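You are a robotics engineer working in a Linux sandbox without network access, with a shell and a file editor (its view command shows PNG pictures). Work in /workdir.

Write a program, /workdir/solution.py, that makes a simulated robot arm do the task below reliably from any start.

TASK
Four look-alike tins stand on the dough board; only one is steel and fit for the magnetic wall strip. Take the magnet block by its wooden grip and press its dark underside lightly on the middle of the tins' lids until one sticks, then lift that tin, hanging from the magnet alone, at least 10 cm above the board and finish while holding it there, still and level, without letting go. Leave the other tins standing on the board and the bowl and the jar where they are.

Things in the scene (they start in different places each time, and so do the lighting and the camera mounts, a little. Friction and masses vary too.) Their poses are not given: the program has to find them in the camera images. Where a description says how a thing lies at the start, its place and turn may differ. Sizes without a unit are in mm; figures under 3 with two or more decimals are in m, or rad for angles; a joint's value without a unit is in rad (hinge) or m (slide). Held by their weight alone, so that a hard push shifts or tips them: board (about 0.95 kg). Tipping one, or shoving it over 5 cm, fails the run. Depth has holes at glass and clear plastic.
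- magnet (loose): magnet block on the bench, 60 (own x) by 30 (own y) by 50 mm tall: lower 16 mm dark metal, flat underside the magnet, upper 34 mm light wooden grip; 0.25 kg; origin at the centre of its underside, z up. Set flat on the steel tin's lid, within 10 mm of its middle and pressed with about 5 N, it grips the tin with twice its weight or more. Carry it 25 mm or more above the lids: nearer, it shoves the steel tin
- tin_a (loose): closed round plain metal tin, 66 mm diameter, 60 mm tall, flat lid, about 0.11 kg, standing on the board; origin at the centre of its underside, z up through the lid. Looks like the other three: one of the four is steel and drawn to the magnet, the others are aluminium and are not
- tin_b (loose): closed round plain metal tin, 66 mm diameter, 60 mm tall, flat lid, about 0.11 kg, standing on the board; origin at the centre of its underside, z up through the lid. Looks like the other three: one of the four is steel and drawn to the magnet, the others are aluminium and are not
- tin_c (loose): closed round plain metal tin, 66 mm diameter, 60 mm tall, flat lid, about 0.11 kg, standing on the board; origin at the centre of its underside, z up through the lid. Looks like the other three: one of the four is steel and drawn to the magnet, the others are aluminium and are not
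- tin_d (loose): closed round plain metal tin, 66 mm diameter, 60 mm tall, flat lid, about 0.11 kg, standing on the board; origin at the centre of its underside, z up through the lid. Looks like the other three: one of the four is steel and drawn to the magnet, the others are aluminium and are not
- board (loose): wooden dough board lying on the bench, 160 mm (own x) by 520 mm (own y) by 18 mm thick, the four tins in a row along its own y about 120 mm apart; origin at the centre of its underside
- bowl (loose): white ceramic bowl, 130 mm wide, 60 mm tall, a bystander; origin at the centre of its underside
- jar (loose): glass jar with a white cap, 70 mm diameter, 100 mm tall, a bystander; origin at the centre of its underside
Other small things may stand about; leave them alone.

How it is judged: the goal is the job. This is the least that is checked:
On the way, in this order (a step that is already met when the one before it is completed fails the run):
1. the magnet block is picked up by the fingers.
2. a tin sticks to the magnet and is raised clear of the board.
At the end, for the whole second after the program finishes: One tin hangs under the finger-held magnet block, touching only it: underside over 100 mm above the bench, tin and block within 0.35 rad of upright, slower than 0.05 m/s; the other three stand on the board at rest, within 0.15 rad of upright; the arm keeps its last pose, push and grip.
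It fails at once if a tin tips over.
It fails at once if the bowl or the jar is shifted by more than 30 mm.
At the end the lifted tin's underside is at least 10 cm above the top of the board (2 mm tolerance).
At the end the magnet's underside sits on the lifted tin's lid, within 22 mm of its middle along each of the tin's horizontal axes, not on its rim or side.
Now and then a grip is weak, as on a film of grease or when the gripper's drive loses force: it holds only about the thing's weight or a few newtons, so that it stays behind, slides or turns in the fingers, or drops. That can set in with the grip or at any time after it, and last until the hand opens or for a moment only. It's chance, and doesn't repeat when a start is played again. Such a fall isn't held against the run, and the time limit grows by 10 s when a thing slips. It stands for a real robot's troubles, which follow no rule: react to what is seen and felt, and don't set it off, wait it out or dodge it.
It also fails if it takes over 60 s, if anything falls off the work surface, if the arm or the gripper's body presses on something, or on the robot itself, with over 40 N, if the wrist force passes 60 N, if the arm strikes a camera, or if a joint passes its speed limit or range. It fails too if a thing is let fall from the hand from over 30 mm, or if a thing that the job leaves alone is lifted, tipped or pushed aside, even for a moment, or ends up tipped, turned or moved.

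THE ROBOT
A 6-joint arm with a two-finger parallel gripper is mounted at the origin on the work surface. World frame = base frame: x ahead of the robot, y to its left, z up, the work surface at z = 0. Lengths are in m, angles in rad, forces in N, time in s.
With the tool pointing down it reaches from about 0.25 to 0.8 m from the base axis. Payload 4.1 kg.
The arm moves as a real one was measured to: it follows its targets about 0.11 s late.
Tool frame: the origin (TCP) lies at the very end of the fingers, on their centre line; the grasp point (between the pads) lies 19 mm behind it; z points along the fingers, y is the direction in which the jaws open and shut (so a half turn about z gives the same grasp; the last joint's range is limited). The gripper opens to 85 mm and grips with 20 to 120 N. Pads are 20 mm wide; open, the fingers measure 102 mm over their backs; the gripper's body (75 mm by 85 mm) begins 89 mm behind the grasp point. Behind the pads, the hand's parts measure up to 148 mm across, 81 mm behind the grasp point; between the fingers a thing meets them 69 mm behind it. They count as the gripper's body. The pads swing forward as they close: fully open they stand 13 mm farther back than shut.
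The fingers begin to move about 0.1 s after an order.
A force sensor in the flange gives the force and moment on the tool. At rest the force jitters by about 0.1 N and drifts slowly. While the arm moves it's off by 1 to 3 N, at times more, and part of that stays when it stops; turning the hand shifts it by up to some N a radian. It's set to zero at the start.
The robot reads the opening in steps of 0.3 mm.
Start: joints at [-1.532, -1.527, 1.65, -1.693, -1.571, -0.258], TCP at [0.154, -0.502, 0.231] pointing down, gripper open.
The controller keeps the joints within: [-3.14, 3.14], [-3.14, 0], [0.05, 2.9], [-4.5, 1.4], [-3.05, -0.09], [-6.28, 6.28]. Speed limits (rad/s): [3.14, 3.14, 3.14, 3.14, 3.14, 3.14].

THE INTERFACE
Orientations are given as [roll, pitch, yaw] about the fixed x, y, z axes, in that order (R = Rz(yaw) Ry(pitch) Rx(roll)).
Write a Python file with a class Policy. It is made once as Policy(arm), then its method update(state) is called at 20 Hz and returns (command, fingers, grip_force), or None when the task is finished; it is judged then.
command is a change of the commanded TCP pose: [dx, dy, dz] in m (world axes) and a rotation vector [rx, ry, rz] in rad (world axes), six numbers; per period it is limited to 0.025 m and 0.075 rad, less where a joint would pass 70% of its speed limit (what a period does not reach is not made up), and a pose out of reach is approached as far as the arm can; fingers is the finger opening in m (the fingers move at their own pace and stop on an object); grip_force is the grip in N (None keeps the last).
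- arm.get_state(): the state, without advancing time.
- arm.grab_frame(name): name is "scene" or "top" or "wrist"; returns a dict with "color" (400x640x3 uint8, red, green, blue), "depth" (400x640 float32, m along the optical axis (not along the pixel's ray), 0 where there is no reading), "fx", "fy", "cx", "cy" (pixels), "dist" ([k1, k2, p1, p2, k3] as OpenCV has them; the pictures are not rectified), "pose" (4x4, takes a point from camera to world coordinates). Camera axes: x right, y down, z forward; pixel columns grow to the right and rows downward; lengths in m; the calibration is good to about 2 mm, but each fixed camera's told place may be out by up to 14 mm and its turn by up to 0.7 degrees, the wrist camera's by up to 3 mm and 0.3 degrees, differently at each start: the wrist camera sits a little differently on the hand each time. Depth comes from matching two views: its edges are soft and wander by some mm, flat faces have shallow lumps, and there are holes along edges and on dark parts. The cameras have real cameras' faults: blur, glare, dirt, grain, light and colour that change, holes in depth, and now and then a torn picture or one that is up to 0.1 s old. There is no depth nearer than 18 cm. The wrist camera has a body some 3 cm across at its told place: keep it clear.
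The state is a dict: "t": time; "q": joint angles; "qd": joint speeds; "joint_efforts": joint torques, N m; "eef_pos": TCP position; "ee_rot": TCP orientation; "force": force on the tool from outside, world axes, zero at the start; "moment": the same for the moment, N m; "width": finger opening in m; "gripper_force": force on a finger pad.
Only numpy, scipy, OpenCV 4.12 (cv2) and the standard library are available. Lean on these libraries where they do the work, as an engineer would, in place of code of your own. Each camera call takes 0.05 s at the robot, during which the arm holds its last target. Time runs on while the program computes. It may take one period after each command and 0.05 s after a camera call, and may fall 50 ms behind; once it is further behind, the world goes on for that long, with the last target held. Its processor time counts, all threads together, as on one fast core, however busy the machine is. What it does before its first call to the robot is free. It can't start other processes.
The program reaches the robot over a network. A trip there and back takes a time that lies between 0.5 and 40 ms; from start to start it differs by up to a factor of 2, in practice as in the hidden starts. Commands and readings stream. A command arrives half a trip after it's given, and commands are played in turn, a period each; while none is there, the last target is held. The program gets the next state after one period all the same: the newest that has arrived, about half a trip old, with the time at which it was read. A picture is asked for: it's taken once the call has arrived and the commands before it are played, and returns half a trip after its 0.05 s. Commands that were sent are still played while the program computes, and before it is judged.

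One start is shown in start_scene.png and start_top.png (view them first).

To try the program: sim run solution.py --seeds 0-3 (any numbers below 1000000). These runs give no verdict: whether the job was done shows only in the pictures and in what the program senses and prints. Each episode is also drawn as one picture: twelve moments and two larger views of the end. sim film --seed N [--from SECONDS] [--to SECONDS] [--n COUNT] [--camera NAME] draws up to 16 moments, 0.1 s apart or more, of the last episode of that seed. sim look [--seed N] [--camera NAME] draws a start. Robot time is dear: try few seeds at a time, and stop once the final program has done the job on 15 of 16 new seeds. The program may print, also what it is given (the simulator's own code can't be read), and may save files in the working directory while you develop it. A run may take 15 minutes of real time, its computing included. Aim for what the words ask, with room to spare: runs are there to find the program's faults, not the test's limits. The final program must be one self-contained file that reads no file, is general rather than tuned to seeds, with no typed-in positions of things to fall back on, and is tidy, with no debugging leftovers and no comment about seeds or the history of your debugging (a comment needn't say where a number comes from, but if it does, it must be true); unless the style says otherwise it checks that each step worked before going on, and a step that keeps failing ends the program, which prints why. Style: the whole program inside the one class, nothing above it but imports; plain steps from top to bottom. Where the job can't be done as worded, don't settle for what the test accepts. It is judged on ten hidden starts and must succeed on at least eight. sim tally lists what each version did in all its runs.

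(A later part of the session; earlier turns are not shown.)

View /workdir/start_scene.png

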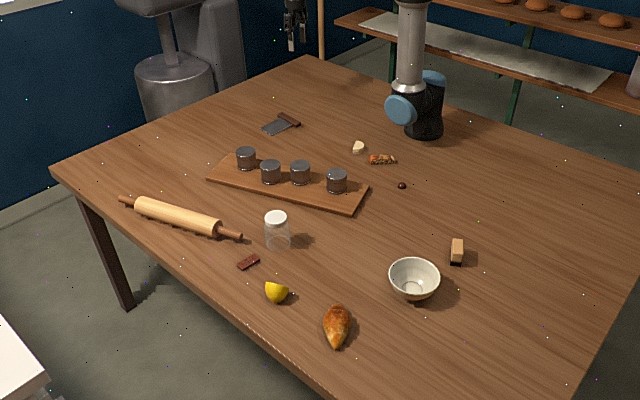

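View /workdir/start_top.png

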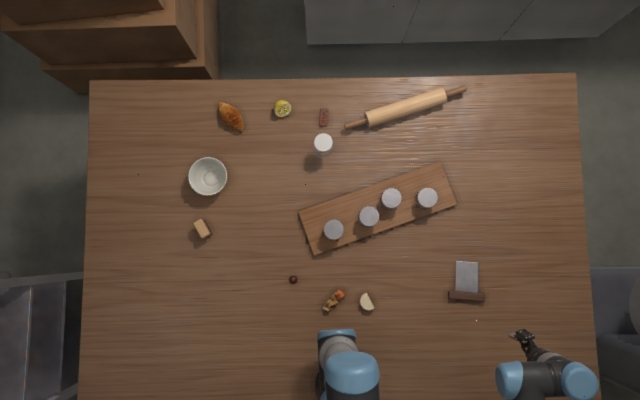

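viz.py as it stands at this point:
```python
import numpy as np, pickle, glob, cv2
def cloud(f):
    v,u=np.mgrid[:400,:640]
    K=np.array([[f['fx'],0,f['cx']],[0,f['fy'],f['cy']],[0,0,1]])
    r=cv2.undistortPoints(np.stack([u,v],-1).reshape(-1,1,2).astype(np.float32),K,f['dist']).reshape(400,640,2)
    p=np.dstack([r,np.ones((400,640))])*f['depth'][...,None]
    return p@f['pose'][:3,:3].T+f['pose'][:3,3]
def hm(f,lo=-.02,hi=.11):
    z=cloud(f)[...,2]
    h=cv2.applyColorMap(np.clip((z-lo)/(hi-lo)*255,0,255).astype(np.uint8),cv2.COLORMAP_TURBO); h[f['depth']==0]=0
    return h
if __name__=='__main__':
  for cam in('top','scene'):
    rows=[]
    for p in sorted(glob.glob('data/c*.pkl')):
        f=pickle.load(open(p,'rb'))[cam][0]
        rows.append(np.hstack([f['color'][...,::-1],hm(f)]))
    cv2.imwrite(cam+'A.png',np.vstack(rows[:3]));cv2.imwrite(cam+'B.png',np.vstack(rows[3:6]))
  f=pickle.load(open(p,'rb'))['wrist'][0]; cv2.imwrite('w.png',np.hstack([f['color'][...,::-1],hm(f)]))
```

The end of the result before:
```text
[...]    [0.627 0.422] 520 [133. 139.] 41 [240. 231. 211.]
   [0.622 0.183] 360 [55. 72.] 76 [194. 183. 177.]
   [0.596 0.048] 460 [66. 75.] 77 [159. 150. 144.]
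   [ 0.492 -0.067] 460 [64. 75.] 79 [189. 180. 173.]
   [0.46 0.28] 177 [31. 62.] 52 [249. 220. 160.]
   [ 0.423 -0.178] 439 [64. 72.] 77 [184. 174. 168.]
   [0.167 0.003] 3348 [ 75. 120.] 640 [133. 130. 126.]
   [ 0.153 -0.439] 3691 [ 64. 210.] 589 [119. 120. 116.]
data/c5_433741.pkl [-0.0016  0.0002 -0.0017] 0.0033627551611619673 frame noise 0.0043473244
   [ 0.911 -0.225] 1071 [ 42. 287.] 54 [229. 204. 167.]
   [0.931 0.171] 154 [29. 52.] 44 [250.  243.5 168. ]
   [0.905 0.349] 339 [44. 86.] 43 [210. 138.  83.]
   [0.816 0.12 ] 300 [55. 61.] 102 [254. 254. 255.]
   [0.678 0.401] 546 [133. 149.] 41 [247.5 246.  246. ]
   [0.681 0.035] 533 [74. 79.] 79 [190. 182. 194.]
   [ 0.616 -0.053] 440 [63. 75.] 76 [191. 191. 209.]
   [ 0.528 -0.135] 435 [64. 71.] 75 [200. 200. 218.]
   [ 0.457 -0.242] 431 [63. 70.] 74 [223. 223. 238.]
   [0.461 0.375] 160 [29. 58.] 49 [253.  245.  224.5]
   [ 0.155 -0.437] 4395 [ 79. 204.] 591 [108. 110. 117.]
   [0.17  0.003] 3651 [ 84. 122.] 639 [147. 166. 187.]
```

```bash
cd /workdir; cat > ex1.py <<'E'
import numpy as np, cv2, pickle, os
from scipy import ndimage as ndi
from scipy.spatial.transform import Rotation as Rot
class Policy:
    def __init__(s, arm):
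        s.arm=arm; s.g=s.run(); s.fing=0.085; s.grip=60; s.log=[]; s.frames=[]; s.tag=''; s.rays={}
    def update(s, st):
        s.st=st; s.log.append((s.tag,dict(st),None if not hasattr(s,'p') else s.p.copy()))
        c=next(s.g,None)
        if c is None:
            pickle.dump((s.log,s.frames),open('data/e_%d.pkl'%int(s.frames[0][2]['pose'][0,3]*1e6),'wb')); return None
        return c,s.fing,s.grip
    def grab(s,n):
        f=s.arm.grab_frame(n); s.frames.append((s.tag,n,f,dict(s.st))); return f
    def cloud(s,n,k):
        fs=[s.grab(n) for _ in range(k)]; f=fs[-1]
        if n not in s.rays:
            v,u=np.mgrid[:400,:640]
            K=np.array([[f['fx'],0,f['cx']],[0,f['fy'],f['cy']],[0,0,1]])
            r=cv2.undistortPoints(np.stack([u,v],-1).reshape(-1,1,2).astype(np.float32),K,f['dist']).reshape(400,640,2)
            s.rays[n]=np.dstack([r,np.ones((400,640),np.float32)])
        D=np.array([g['depth'] for g in fs]); d=D.sum(0)/np.maximum((D>0).sum(0),1)
        return (s.rays[n]*d[...,None])@f['pose'][:3,:3].T+f['pose'][:3,3], d>0.0
    def R(s,yaw): return Rot.from_euler('xyz',[np.pi,0,yaw])
    def step(s,p,r=None):
        r=s.r if r is None else r
        c=np.r_[p-s.p,(r*s.r.inv()).as_rotvec()]; s.p=np.array(p); s.r=r; return c
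    def wait(s,t):
        for _ in range(round(t*20)): yield np.zeros(6)
    def move(s,p,yaw=None,v=0.4):
        p=np.array(p,float); p0=s.p.copy(); r0=s.r; w=np.zeros(3) if yaw is None else (s.R(yaw)*r0.inv()).as_rotvec()
        d=np.linalg.norm(p-p0); T=max(1.57*d/v,1.57*np.linalg.norm(w)/1.2,np.sqrt(4.93*d/1.5),0.1); n=int(np.ceil(T*20))
        for i in range(1,n+1):
            a=.5-.5*np.cos(np.pi*i/n); yield s.step(p0+a*(p-p0),Rot.from_rotvec(a*w)*r0)
    def view(s,xy,yaw,z):
        o=s.R(yaw).apply([0.06,0.016,0])
        yield from s.move([xy[0]-o[0],xy[1]-o[1],z],yaw); yield from s.wait(.35)
    def run(s):
        s.p=s.st['eef_pos'].copy(); s.r=Rot.from_euler('xyz',s.st['ee_rot'])
        P,ok=s.cloud('top',3); ok&=(P[...,0]>0.1)&(P[...,0]<0.85)&(abs(P[...,1])<0.75)
        Q=P[ok][::7]; A=np.c_[Q[:,:2],np.ones(len(Q))]; m=abs(Q[:,2])<0.05
        for t in(.02,.01,.008,.008):
            c=np.linalg.lstsq(A[m],Q[m,2],rcond=None)[0]; m=abs(Q[:,2]-A@c)<t
        h=P[...,2]-P[...,:2]@c[:2]-c[2]; h[~ok]=0; h=cv2.medianBlur(h.astype(np.float32),3)
        lab,n=ndi.label(h>0.03); tins=[]; best=9
        for i in range(1,n+1):
            mk=(lab==i)&ok
            if mk.sum()<50: continue
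            xy=P[mk][:,:2]; e=np.sqrt(np.linalg.eigvalsh(np.cov(xy.T))*12); t=np.percentile(h[mk],85)
            if .066<t<.09: tins.append(xy.mean(0))
            sc=abs(e[0]-.03)+abs(e[1]-.058)+abs(t-.049)
            if sc<best: best=sc; mag=xy.mean(0)
        tins.sort(key=lambda p:p[1]); print(tins,mag)
        ax=tins[3]-tins[0]; ty=np.arctan2(ax[1],ax[0])-np.pi/2
        fine=[]
        for pr in (tins[:2],tins[2:]):
            s.tag='viewtin'; yield from s.view(np.mean(pr,0),ty,0.2)
            P,ok=s.cloud('wrist',2)
            for t in pr:
                m=ok&(abs(P[...,2]-.078)<.008)&(np.linalg.norm(P[...,:2]-t,axis=-1)<.06)
                c=np.median(P[m],0)
                m=ok&(abs(P[...,2]-.078)<.008)&(np.linalg.norm(P[...,:2]-c[:2],axis=-1)<.04)
                fine.append(P[m].mean(0)); print(t,fine[-1],m.sum(),s.st['eef_pos']-s.p)
        s.tag='viewmag'; yield from s.view(mag,0.3,0.17)
        P,ok=s.cloud('wrist',2)
        m=ok&(abs(P[...,2]-.05)<.008)&(np.linalg.norm(P[...,:2]-mag,axis=-1)<.06)
        c=P[m].mean(0); w,V=np.linalg.eigh(np.cov(P[m][:,:2].T)); yaw=np.arctan2(V[1,1],V[0,1]); yaw=(yaw-.3+np.pi/2)%np.pi-np.pi/2+.3
        print(c,np.sqrt(12*w),yaw)
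        s.tag='viewmag2'; yield from s.view(c[:2],yaw,0.12)
        P,ok=s.cloud('wrist',2)
        m=ok&(abs(P[...,2]-.05)<.008)&(np.linalg.norm(P[...,:2]-c[:2],axis=-1)<.045)
        c=P[m].mean(0); w,V=np.linalg.eigh(np.cov(P[m][:,:2].T)); y2=np.arctan2(V[1,1],V[0,1]); yaw=(y2-yaw+np.pi/2)%np.pi-np.pi/2+yaw
        print(c,np.sqrt(12*w),yaw)
        s.tag='down'; s.fing=.06
        yield from s.move([c[0],c[1],.08],yaw); yield from s.move([c[0],c[1],.02],v=.15); yield from s.wait(.3)
        s.tag='close'; s.fing=0; yield from s.wait(1.); s.grab('wrist')
        s.tag='lift'; yield from s.move([c[0],c[1],.03],v=.1); yield from s.wait(.5);s.grab('wrist')
        yield from s.move([c[0],c[1],.145],v=.2); yield from s.wait(.3);s.grab('wrist')
        for i,t in enumerate(fine[::-1]):
            s.tag='over%d'%i; yield from s.move([t[0],t[1],.135],ty,v=.3); yield from s.wait(.2); s.grab('wrist')
            yield from s.move([t[0],t[1],.102],v=.1); yield from s.wait(.3)
            f0=s.st['force'][2]; s.tag='press%d'%i
            while s.st['force'][2]-f0<2.5 and s.p[2]>.093: yield s.step(s.p-[0,0,.0002])
            yield from s.wait(.5); s.grab('wrist')
            s.tag='up%d'%i; yield from s.move([t[0],t[1],.135],v=.08); yield from s.wait(.4)
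            P,ok=s.cloud('wrist',1); s.grab('scene')
            near=ok&(np.linalg.norm(P[...,:2]-t[:2],axis=-1)<.032)
            a,b=(near&(abs(P[...,2]-.078)<.008)).sum(),(near&(abs(P[...,2]-.115)<.008)).sum(); print(i,a,b,s.st['t'])
            if b>a+300: break
        s.tag='final'; yield from s.move([t[0],t[1],.23],v=.1); yield from s.wait(.5); s.grab('wrist'); s.grab('scene')
E
sim run ex1.py --seeds 0-2; ls data pics
```

```text
seed 0: ran (27.71 s)
  peaks (forces smoothed over 0.04 s; joint_speed as a share of its limit): {'wrist_N': 23.9, 'joint_speed': 0.3}
  printed:
    [array([ 0.38149519, -0.21899864]), array([ 0.43778783, -0.12043127]), array([0.52621795, 0.00761494]), array([0.56795588, 0.09970896])] [0.45084369 0.31697582]
    [ 0.38149519 -0.21899864] [ 0.37510362 -0.22369024  0.07823201] 7646 [-2.34409132e-06 -3.80146138e-06  5.07068703e-06]
    [ 0.43778783 -0.12043127] [ 0.43104622 -0.12388918  0.07843315] 7645 [-2.34409132e-06 -3.80146138e-06  5.07068703e-06]
    [0.52621795 0.00761494] [0.51763458 0.00609946 0.0783702 ] 7645 [-1.61837986e-05 -2.58544860e-06 -1.43318810e-05]
    [0.56795588 0.09970896] [0.55812407 0.09693823 0.07837227] 7267 [-1.61837986e-05 -2.58544860e-06 -1.43318810e-05]
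    [0.44047112 0.31175044 0.05014803] [0.02872286 0.05734913] 0.1508473472168143
    [0.441349   0.31188151 0.05020328] [0.02844396 0.05721344] 0.15599274989426098
    0 2940 240 15.9167
    1 3008 229 20.325
    2 348 2495 24.1917
seed 1: ran (28.48 s)
  peaks (forces smoothed over 0.04 s; joint_speed as a share of its limit): {'wrist_N': 14.73, 'joint_speed': 0.29}
  printed:
    [array([ 0.57579901, -0.13919635]), array([ 0.51715312, -0.06054016]), array([0.50887365, 0.09453665]), array([0.541731  , 0.20936585])] [0.39562326 0.46236095]
    [ 0.57579901 -0.13919635] [ 0.58116721 -0.15999405  0.07711366] 8241 [-5.18738290e-06 -3.16735567e-06  1.69283855e-06]
    [ 0.51715312 -0.06054016] [ 0.52425165 -0.08255035  0.07728109] 7217 [-5.18738290e-06 -3.16735567e-06  1.69283855e-06]
    [0.50887365 0.09453665] [0.51985339 0.07313088 0.07751176] 7609 [-5.62781538e-06 -3.07430541e-06  2.54921825e-07]
    [0.541731   0.20936585] [0.5519094  0.18558546 0.07716386] 8258 [-5.62781538e-06 -3.07430541e-06  2.54921825e-07]
    [0.40518295 0.44254697 0.04932496] [0.02889138 0.05745651] 0.4883257972261183
    [0.40506894 0.44220774 0.04925633] [0.02868924 0.05692706] 0.47618305690908985
    0 3432 212 16.65
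    1 3464 220 21.1083
    2 322 2446 24.975
seed 2: ran (19.42 s)
  peaks (forces smoothed over 0.04 s; joint_speed as a share of its limit): {'wrist_N': 23.8, 'joint_speed': 0.27}
  printed:
    [array([ 0.32409716, -0.31198473]), array([ 0.45009097, -0.24433717]), array([ 0.49061472, -0.14008055]), array([ 0.58723484, -0.09403775])] [0.56306294 0.30762927]
    [ 0.32409716 -0.31198473] [ 0.31018449 -0.3154292   0.0765121 ] 7361 [ 3.72282926e-07 -2.37253261e-06  7.15844293e-06]
    [ 0.45009097 -0.24433717] [ 0.43307606 -0.2464932   0.07562379] 7720 [ 3.72282926e-07 -2.37253261e-06  7.15844293e-06]
    [ 0.49061472 -0.14008055] [ 0.47592732 -0.14478562  0.07641367] 7361 [-1.23912865e-05  5.97561501e-06 -1.32207842e-05]
    [ 0.58723484 -0.09403775] [ 0.56912836 -0.09716916  0.07583542] 7607 [-1.23912865e-05  5.97561501e-06 -1.32207842e-05]
    [0.5453867  0.30680592 0.04773171] [0.02830681 0.05723199] 0.5225067259405478
    [0.54573211 0.30620026 0.04784529] [0.02920967 0.05759927] 0.4992473083501967
    0 384 1621 15.9083
seed 0 drawn, picture: /workdir/pics/film_9_0.png
seed 1 drawn, picture: /workdir/pics/film_9_1.png
seed 2 drawn, picture: /workdir/pics/film_9_2.png
3 run
data:
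c0_438076.pkl
c1_419634.pkl
c2_447034.pkl
c3_450175.pkl
c4_422331.pkl
c5_433741.pkl
e_419634.pkl
e_438076.pkl
e_447034.pkl

pics:
film_9_0.png
film_9_1.png
film_9_2.png
```

```bash
cd /workdir; cat > t2.py <<'E'
import pickle,numpy as np,cv2,sys
from viz import hm
log,fr=pickle.load(open('data/e_447034.pkl','rb'))
for t,s,p in log:
    if t in('close','lift','press0','up0','press2','up2'): print(t,round(s['t'],2),round(p[2]*1e3,2),round(s['eef_pos'][2]*1e3,2),s['force'].round(1),s['moment'].round(2),round(s['width']*1e3,1),round(s['gripper_force'],1))
w=[(t,f) for t,n,f,s in fr if n=='wrist']
print([t for t,f in w])
ims=[]
for i in(0,4,6,8,10,12,13,18,19,20):
    f=w[i][1]; ims.append(cv2.resize(np.hstack([f['color'][...,::-1],hm(f,-.02,.16)]),None,fx=.7,fy=.7))
cv2.imwrite('w.png',np.vstack([np.hstack(ims[i:i+2]) for i in range(0,10,2)]))
E
python3 t2.py
```

View /workdir/w.png

View /workdir/pics/film_9_0.png

```text
close 7.84 20.0 20.0 [-6.9 -3.5 -0.2] [-0.14  0.22  0.07] 59.9 0.0
close 7.89 20.0 20.0 [-6.9 -3.5 -0.2] [-0.11  0.24  0.06] 59.9 0.0
close 7.94 20.0 20.0 [-6.9 -3.3 -0.3] [-0.12  0.21  0.06] 54.0 0.0
close 7.99 20.0 20.0 [-6.9 -3.6 -0.4] [-0.12  0.22  0.07] 46.5 0.0
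close 8.04 20.0 20.0 [-7.1 -3.3 -0.3] [-0.13  0.23  0.05] 39.1 0.0
close 8.09 20.0 20.0 [-6.9 -3.3 -0.2] [-0.12  0.22  0.06] 31.6 0.0
close 8.14 20.0 20.46 [-8.4 -3.6  6.1] [-0.21  0.55  0.06] 27.2 59.8
close 8.19 20.0 20.44 [-8.  -3.7  6.2] [-0.21  0.47  0.06] 27.2 59.8
close 8.24 20.0 20.45 [-8.2 -3.7  6.1] [-0.2   0.47  0.06] 27.2 59.8
close 8.29 20.0 20.45 [-8.1 -3.7  5.8] [-0.18  0.47  0.06] 27.2 59.8
close 8.34 20.0 20.45 [-8.2 -3.6  6.1] [-0.19  0.48  0.07] 27.2 59.8
close 8.39 20.0 20.45 [-8.2 -3.9  6. ] [-0.19  0.47  0.06] 27.2 59.8
close 8.44 20.0 20.45 [-8.3 -3.6  5.9] [-0.19  0.47  0.07] 27.2 59.8
close 8.49 20.0 20.45 [-7.9 -3.9  5.7] [-0.21  0.46  0.07] 27.2 59.8
close 8.54 20.0 20.45 [-8.  -3.7  6. ] [-0.19  0.48  0.07] 27.2 59.8
close 8.59 20.0 20.45 [-8.1 -3.7  5.9] [-0.19  0.46  0.08] 27.2 59.8
close 8.64 20.0 20.45 [-8.3 -3.8  5.9] [-0.19  0.45  0.07] 27.2 59.8
close 8.69 20.0 20.45 [-8.2 -3.7  6. ] [-0.18  0.46  0.07] 27.2 59.8
close 8.74 20.0 20.44 [-8.2 -3.9  6. ] [-0.21  0.47  0.06] 27.2 59.8
close 8.79 20.0 20.45 [-8.  -3.8  5.9] [-0.19  0.48  0.07] 27.2 59.8
lift 8.9 21.46 20.47 [-7.  -3.4  2.7] [-0.04  0.12  0.08] 27.2 59.6
lift 8.95 25.0 20.72 [-8.5 -4.4 -3.5] [-0.18  0.28  0.07] 27.2 59.3
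lift 9.0 28.54 22.16 [-8.2 -4.6 -3.1] [-0.18  0.28  0.06] 27.2 59.3
lift 9.05 30.0 24.79 [-8.5 -4.7 -3.3] [-0.17  0.29  0.08] 27.2 59.3
lift 9.1 30.0 27.34 [-7.9 -4.  -2.7] [-0.17  0.25  0.07] 27.2 59.3
lift 9.15 30.0 28.86 [-7.4 -3.8 -2.4] [-0.13  0.24  0.08] 27.2 59.3
lift 9.2 30.0 29.49 [-7.5 -4.2 -2.5] [-0.16  0.24  0.07] 27.2 59.3
lift 9.25 30.0 29.71 [-7.8 -4.1 -2.4] [-0.16  0.25  0.07] 27.2 59.3
lift 9.3 30.0 29.78 [-7.5 -4.1 -2.4] [-0.16  0.26  0.06] 27.2 59.3
lift 9.35 30.0 29.8 [-7.3 -4.1 -2.6] [-0.13  0.24  0.07] 27.2 59.3
lift 9.4 30.0 29.8 [-7.2 -4.  -2.6] [-0.14  0.24  0.06] 27.2 59.3
lift 9.45 30.0 29.8 [-7.5 -4.  -2.7] [-0.15  0.25  0.06] 27.2 59.3
lift 9.5 30.0 29.8 [-7.6 -4.  -2.8] [-0.14  0.25  0.07] 27.2 59.3
lift 9.55 30.0 29.8 [-7.5 -4.  -2.5] [-0.14  0.24  0.06] 27.2 59.3
lift 9.65 30.78 29.82 [-7.5 -4.4 -2.6] [-0.16  0.24  0.08] 27.2 59.3
lift 9.7 33.12 30.11 [-7.4 -4.4 -3.3] [-0.17  0.22  0.06] 27.2 59.3
lift 9.75 36.93 31.2 [-7.7 -4.8 -3.8] [-0.18  0.25  0.07] 27.2 59.3
lift 9.8 42.12 33.5 [-7.3 -4.  -3.6] [-0.17  0.23  0.06] 27.2 59.3
lift 9.85 48.56 37.15 [-7.3 -4.  -3.2] [-0.15  0.24  0.07] 27.2 59.3
lift 9.9 56.05 42.14 [-8.1 -3.8 -3.6] [-0.17  0.25  0.07] 27.2 59.3
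lift 9.95 64.4 48.35 [-7.8 -4.2 -4. ] [-0.19  0.27  0.08] 27.2 59.3
lift 10.0 73.38 55.62 [-7.9 -3.7 -4.4] [-0.17  0.26  0.06] 27.2 59.3
lift 10.05 82.75 63.75 [-7.7 -2.9 -3.4] [-0.12  0.25  0.07] 27.2 59.3
lift 10.1 92.25 72.52 [-7.  -4.  -2.3] [-0.14  0.24  0.08] 27.2 59.3
lift 10.15 101.62 81.69 [-7.3 -3.5 -3.2] [-0.16  0.25  0.07] 27.2 59.3
lift 10.2 110.6 91.03 [-8.4 -3.9 -4. ] [-0.16  0.29  0.08] 27.2 59.3
lift 10.25 118.95 100.26 [-8.5 -4.  -2.7] [-0.16  0.25  0.06] 27.2 59.3
lift 10.3 126.44 109.14 [-7.3 -4.3 -2. ] [-0.17  0.25  0.07] 27.2 59.3
lift 10.35 132.88 117.43 [-7.9 -5.  -2.8] [-0.17  0.27  0.08] 27.2 59.3
lift 10.4 138.07 124.88 [-7.5 -3.4 -2.2] [-0.14  0.21  0.07] 27.2 59.3
lift 10.45 141.88 131.32 [-7.8 -3.1 -2.8] [-0.14  0.25  0.09] 27.2 59.3
lift 10.5 144.22 136.55 [-7.8 -4.2 -1.7] [-0.16  0.27  0.08] 27.2 59.3
lift 10.55 145.0 140.44 [-7.6 -4.  -1.7] [-0.15  0.28  0.06] 27.2 59.3
lift 10.6 145.0 142.89 [-7.1 -4.2 -1.8] [-0.16  0.23  0.06] 27.2 59.3
lift 10.65 145.0 144.09 [-7.1 -4.4 -2.2] [-0.18  0.25  0.07] 27.2 59.3
lift 10.7 145.0 144.56 [-7.  -4.2 -2.6] [-0.15  0.24  0.06] 27.2 59.3
lift 10.75 145.0 144.71 [-7.8 -4.  -2.6] [-0.15  0.25  0.08] 27.2 59.3
lift 10.8 145.0 144.76 [-7.5 -4.1 -2.7] [-0.15  0.24  0.07] 27.2 59.3
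lift 10.85 145.0 144.78 [-7.6 -4.  -2.6] [-0.16  0.24  0.07] 27.2 59.3
press0 13.36 101.8 101.77 [-5.2 -0.6 -2.2] [-0.03  0.17  0.03] 27.2 59.3
press0 13.41 101.6 101.71 [-5.4 -0.8 -2.2] [-0.02  0.18  0.04] 27.2 59.3
press0 13.46 101.4 101.56 [-5.5 -0.4 -2.2] [-0.03  0.18  0.03] 27.2 59.3
press0 13.51 101.2 101.38 [-5.5 -0.4 -2. ] [-0.02  0.17  0.03] 27.2 59.3
press0 13.56 101.0 101.19 [-5.5 -0.6 -2.1] [-0.03  0.18  0.03] 27.2 59.3
press0 13.61 100.8 100.99 [-5.1 -0.5 -2. ] [-0.02  0.19  0.03] 27.2 59.3
press0 13.66 100.6 100.79 [-5.  -1.1 -2.4] [-0.04  0.18  0.04] 27.2 59.3
press0 13.71 100.4 100.59 [-5.  -1.1 -2.3] [-0.03  0.17  0.02] 27.2 59.3
press0 13.76 100.2 100.4 [-4.8 -0.8 -2.6] [-0.04  0.14  0.02] 27.2 59.3
press0 13.81 100.0 100.2 [-5.1 -0.7 -2.2] [-0.02  0.17  0.04] 27.2 59.3
press0 13.86 99.8 100.0 [-5.1 -0.8 -2.2] [-0.04  0.15  0.02] 27.2 59.3
press0 13.91 99.6 99.79 [-5.1 -0.4 -1.8] [-0.02  0.16  0.03] 27.2 59.3
press0 13.96 99.4 99.59 [-5.9 -0.4 -1.7] [-0.03  0.17  0.04] 27.2 59.3
press0 14.01 99.2 99.4 [-5.4 -0.2 -2. ] [-0.02  0.16  0.04] 27.2 59.3
press0 14.06 99.0 99.2 [-5.4  0.  -2.1] [-0.02  0.17  0.06] 27.2 59.3
press0 14.11 98.8 98.99 [-5.4 -0.1 -2. ] [0.   0.18 0.02] 27.2 59.3
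press0 14.16 98.6 98.8 [-5.2 -0.2 -2.1] [-0.04  0.18  0.04] 27.2 59.3
press0 14.21 98.4 98.61 [-5.7 -0.3  0.4] [-0.02  0.27  0.04] 27.2 59.5
press0 14.26 98.4 98.58 [-6.2 -0.3  2. ] [-0.05  0.37  0.04] 27.2 59.7
press0 14.31 98.4 98.57 [-6.2 -0.3  2.6] [-0.04  0.44  0.02] 27.2 59.8
press0 14.36 98.4 98.56 [-6.4 -0.4  2.6] [-0.06  0.44  0.02] 27.2 59.8
press0 14.41 98.4 98.56 [-6.5 -0.3  2.8] [-0.06  0.45  0.04] 27.2 59.8
press0 14.46 98.4 98.57 [-6.2 -0.5  2.7] [-0.07  0.46  0.04] 27.2 59.8
press0 14.51 98.4 98.56 [-6.3 -0.2  2.9] [-0.08  0.47  0.02] 27.2 59.8
press0 14.56 98.4 98.56 [-6.3 -0.6  3. ] [-0.06  0.46  0.03] 27.2 59.8
press0 14.61 98.4 98.56 [-6.4 -0.5  2.8] [-0.06  0.47  0.03] 27.2 59.8
press0 14.66 98.4 98.56 [-6.6 -0.4  2.7] [-0.07  0.46  0.02] 27.2 59.8
press0 14.71 98.4 98.56 [-6.2 -0.5  2.8] [-0.08  0.47  0.02] 27.2 59.8
up0 14.82 98.8 98.57 [-6.2 -0.5  2. ] [-0.07  0.4   0.02] 27.2 59.8
up0 14.87 99.98 98.63 [-5.4 -0.5 -1.8] [-0.08  0.13  0.03] 27.2 59.4
up0 14.92 101.89 98.99 [-5.  -1.  -3.1] [-0.04  0.17  0.03] 27.2 59.3
up0 14.97 104.45 100.07 [-5.4 -0.6 -2.7] [-0.04  0.19  0.03] 27.2 59.3
up0 15.02 107.55 101.87 [-5.2 -0.8 -3.5] [-0.04  0.16  0.03] 27.2 59.3
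up0 15.07 111.04 104.31 [-5.3 -0.7 -2.9] [-0.07  0.18  0.02] 27.2 59.3
up0 15.12 114.79 107.27 [-5.4 -0.4 -3.1] [-0.03  0.17  0.03] 27.2 59.3
up0 15.17 118.61 110.64 [-5.8 -0.6 -3.1] [-0.04  0.18  0.03] 27.2 59.3
up0 15.22 122.36 114.26 [-4.8 -0.8 -3.3] [-0.04  0.18  0.04] 27.2 59.3
up0 15.27 125.85 117.99 [-5.2 -0.7 -3.2] [-0.04  0.18  0.05] 27.2 59.3
up0 15.32 128.95 121.65 [-5.1 -0.7 -3. ] [-0.04  0.16  0.03] 27.2 59.3
up0 15.37 131.51 125.07 [-5.1 -0.9 -3.5] [-0.05  0.19  0.02] 27.2 59.3
up0 15.42 133.42 128.13 [-5.7 -0.8 -2.5] [-0.04  0.18  0.03] 27.2 59.3
up0 15.47 134.6 130.67 [-5.5 -0.5 -2.9] [-0.04  0.21  0.03] 27.2 59.3
up0 15.52 135.0 132.6 [-5.7 -1.3 -2.5] [-0.06  0.19  0.03] 27.2 59.3
up0 15.57 135.0 133.82 [-4.5 -1.2 -2.9] [-0.06  0.17  0.03] 27.2 59.3
up0 15.62 135.0 134.43 [-3.9 -1.  -2.5] [-0.05  0.14  0.01] 27.2 59.3
up0 15.67 135.0 134.66 [-4.  -0.7 -3.5] [-0.04  0.13  0.03] 27.2 59.3
up0 15.72 135.0 134.74 [-3.7 -0.4 -3.2] [-0.03  0.13  0.02] 27.2 59.3
up0 15.77 135.0 134.76 [-3.9 -0.6 -3.1] [-0.02  0.16  0.  ] 27.2 59.3
up0 15.82 135.0 134.76 [-4.1 -0.5 -3.2] [-0.02  0.15  0.02] 27.2 59.3
up0 15.87 135.0 134.76 [-4.1 -0.3 -3.3] [-0.04  0.14  0.03] 27.2 59.3
up0 15.92 135.0 134.77 [-4.1 -0.5 -3.3] [-0.03  0.16  0.02] 27.2 59.3
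press2 22.44 101.8 103.09 [-6.4  2.1 16.9] [0.68 0.51 0.04] 27.2 61.3
press2 22.49 101.6 103.05 [-7.1  2.4 18.7] [0.78 0.66 0.05] 27.2 61.5
press2 22.54 101.4 102.99 [-7.4  2.3 20.8] [0.87 0.84 0.05] 27.2 61.7
press2 22.59 101.4 102.91 [-8.3  2.8 23.4] [1.   1.07 0.04] 27.2 61.9
press2 22.64 101.4 102.87 [-8.6  2.8 23.4] [1.02 1.13 0.03] 27.2 61.9
press2 22.69 101.4 102.84 [-8.5  2.8 23.2] [1.03 1.11 0.05] 27.2 61.9
press2 22.74 101.4 102.82 [-8.3  2.6 23.2] [0.99 1.11 0.05] 27.2 61.9
press2 22.79 101.4 102.81 [-8.3  2.9 22.9] [1.   1.1  0.07] 27.2 61.9
press2 22.84 101.4 102.81 [-8.2  2.8 22.9] [1.   1.08 0.03] 27.2 61.9
press2 22.89 101.4 102.8 [-8.1  3.  23.1] [0.99 1.07 0.04] 27.2 61.9
press2 22.94 101.4 102.8 [-8.2  2.9 23. ] [1.   1.09 0.03] 27.2 61.9
press2 22.99 101.4 102.8 [-8.2  3.  22.8] [1.   1.08 0.04] 27.2 61.9
press2 23.04 101.4 102.79 [-8.   2.9 22.9] [0.98 1.08 0.05] 27.2 61.9
up2 23.14 101.82 102.81 [-7.9  2.9 21.9] [0.96 1.01 0.04] 27.2 61.9
up2 23.19 103.06 102.88 [-6.9  1.9 16.3] [0.68 0.57 0.05] 27.2 61.4
up2 23.24 105.07 103.13 [-3.2 -0.6  2.2] [-0.08 -0.55  0.03] 27.2 59.9
up2 23.29 107.73 103.68 [-4.9  0.1 -4.5] [-0.01  0.19  0.02] 27.2 59.4
up2 23.34 110.91 105.15 [-4.6 -0.3 -4.9] [-0.03  0.19  0.03] 27.2 59.4
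up2 23.39 114.46 107.58 [-5.3 -0.6 -4.9] [-0.04  0.2   0.02] 27.2 59.4
up2 23.44 118.2 110.6 [-5.2 -0.  -4.6] [-0.02  0.2   0.04] 27.2 59.4
up2 23.49 121.94 113.99 [-4.8  0.3 -4.3] [-0.02  0.19  0.03] 27.2 59.4
up2 23.54 125.49 117.59 [-4.4 -0.5 -4.4] [-0.04  0.16  0.02] 27.2 59.4
up2 23.59 128.67 121.22 [-3.7 -1.1 -4.2] [-0.06  0.16  0.02] 27.2 59.4
up2 23.64 131.33 124.68 [-5.5 -1.  -3.9] [-0.03  0.19  0.02] 27.2 59.4
up2 23.69 133.34 127.8 [-6.3 -1.2 -3.1] [-0.05  0.19  0.04] 27.2 59.4
up2 23.74 134.58 130.42 [-4.6 -0.2 -4.5] [-0.03  0.17  0.02] 27.2 59.4
up2 23.79 135.0 132.42 [-4.7 -0.3 -3.8] [-0.03  0.17  0.02] 27.2 59.4
up2 23.84 135.0 133.7 [-4.5 -0.5 -4.2] [-0.04  0.15  0.03] 27.2 59.4
up2 23.89 135.0 134.34 [-4.8 -0.7 -4.8] [-0.05  0.19  0.04] 27.2 59.4
up2 23.94 135.0 134.58 [-4.5 -0.1 -4.5] [-0.03  0.18  0.03] 27.2 59.4
up2 23.99 135.0 134.67 [-5.  -0.4 -5. ] [-0.03  0.19  0.05] 27.2 59.4
up2 24.04 135.0 134.71 [-4.9 -0.3 -5.3] [-0.04  0.18  0.04] 27.2 59.4
up2 24.09 135.0 134.71 [-4.6 -0.5 -5.3] [-0.03  0.17  0.03] 27.2 59.4
up2 24.14 135.0 134.72 [-4.8 -0.6 -5.2] [-0.04  0.17  0.02] 27.2 59.4
up2 24.19 135.0 134.72 [-4.8 -0.5 -5.3] [-0.04  0.16  0.02] 27.2 59.4
['viewtin', 'viewtin', 'viewtin', 'viewtin', 'viewmag', 'viewmag', 'viewmag2', 'viewmag2', 'close', 'lift', 'lift', 'over0', 'press0', 'up0', 'over1', 'press1', 'up1', 'over2', 'press2', 'up2', 'final']
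```

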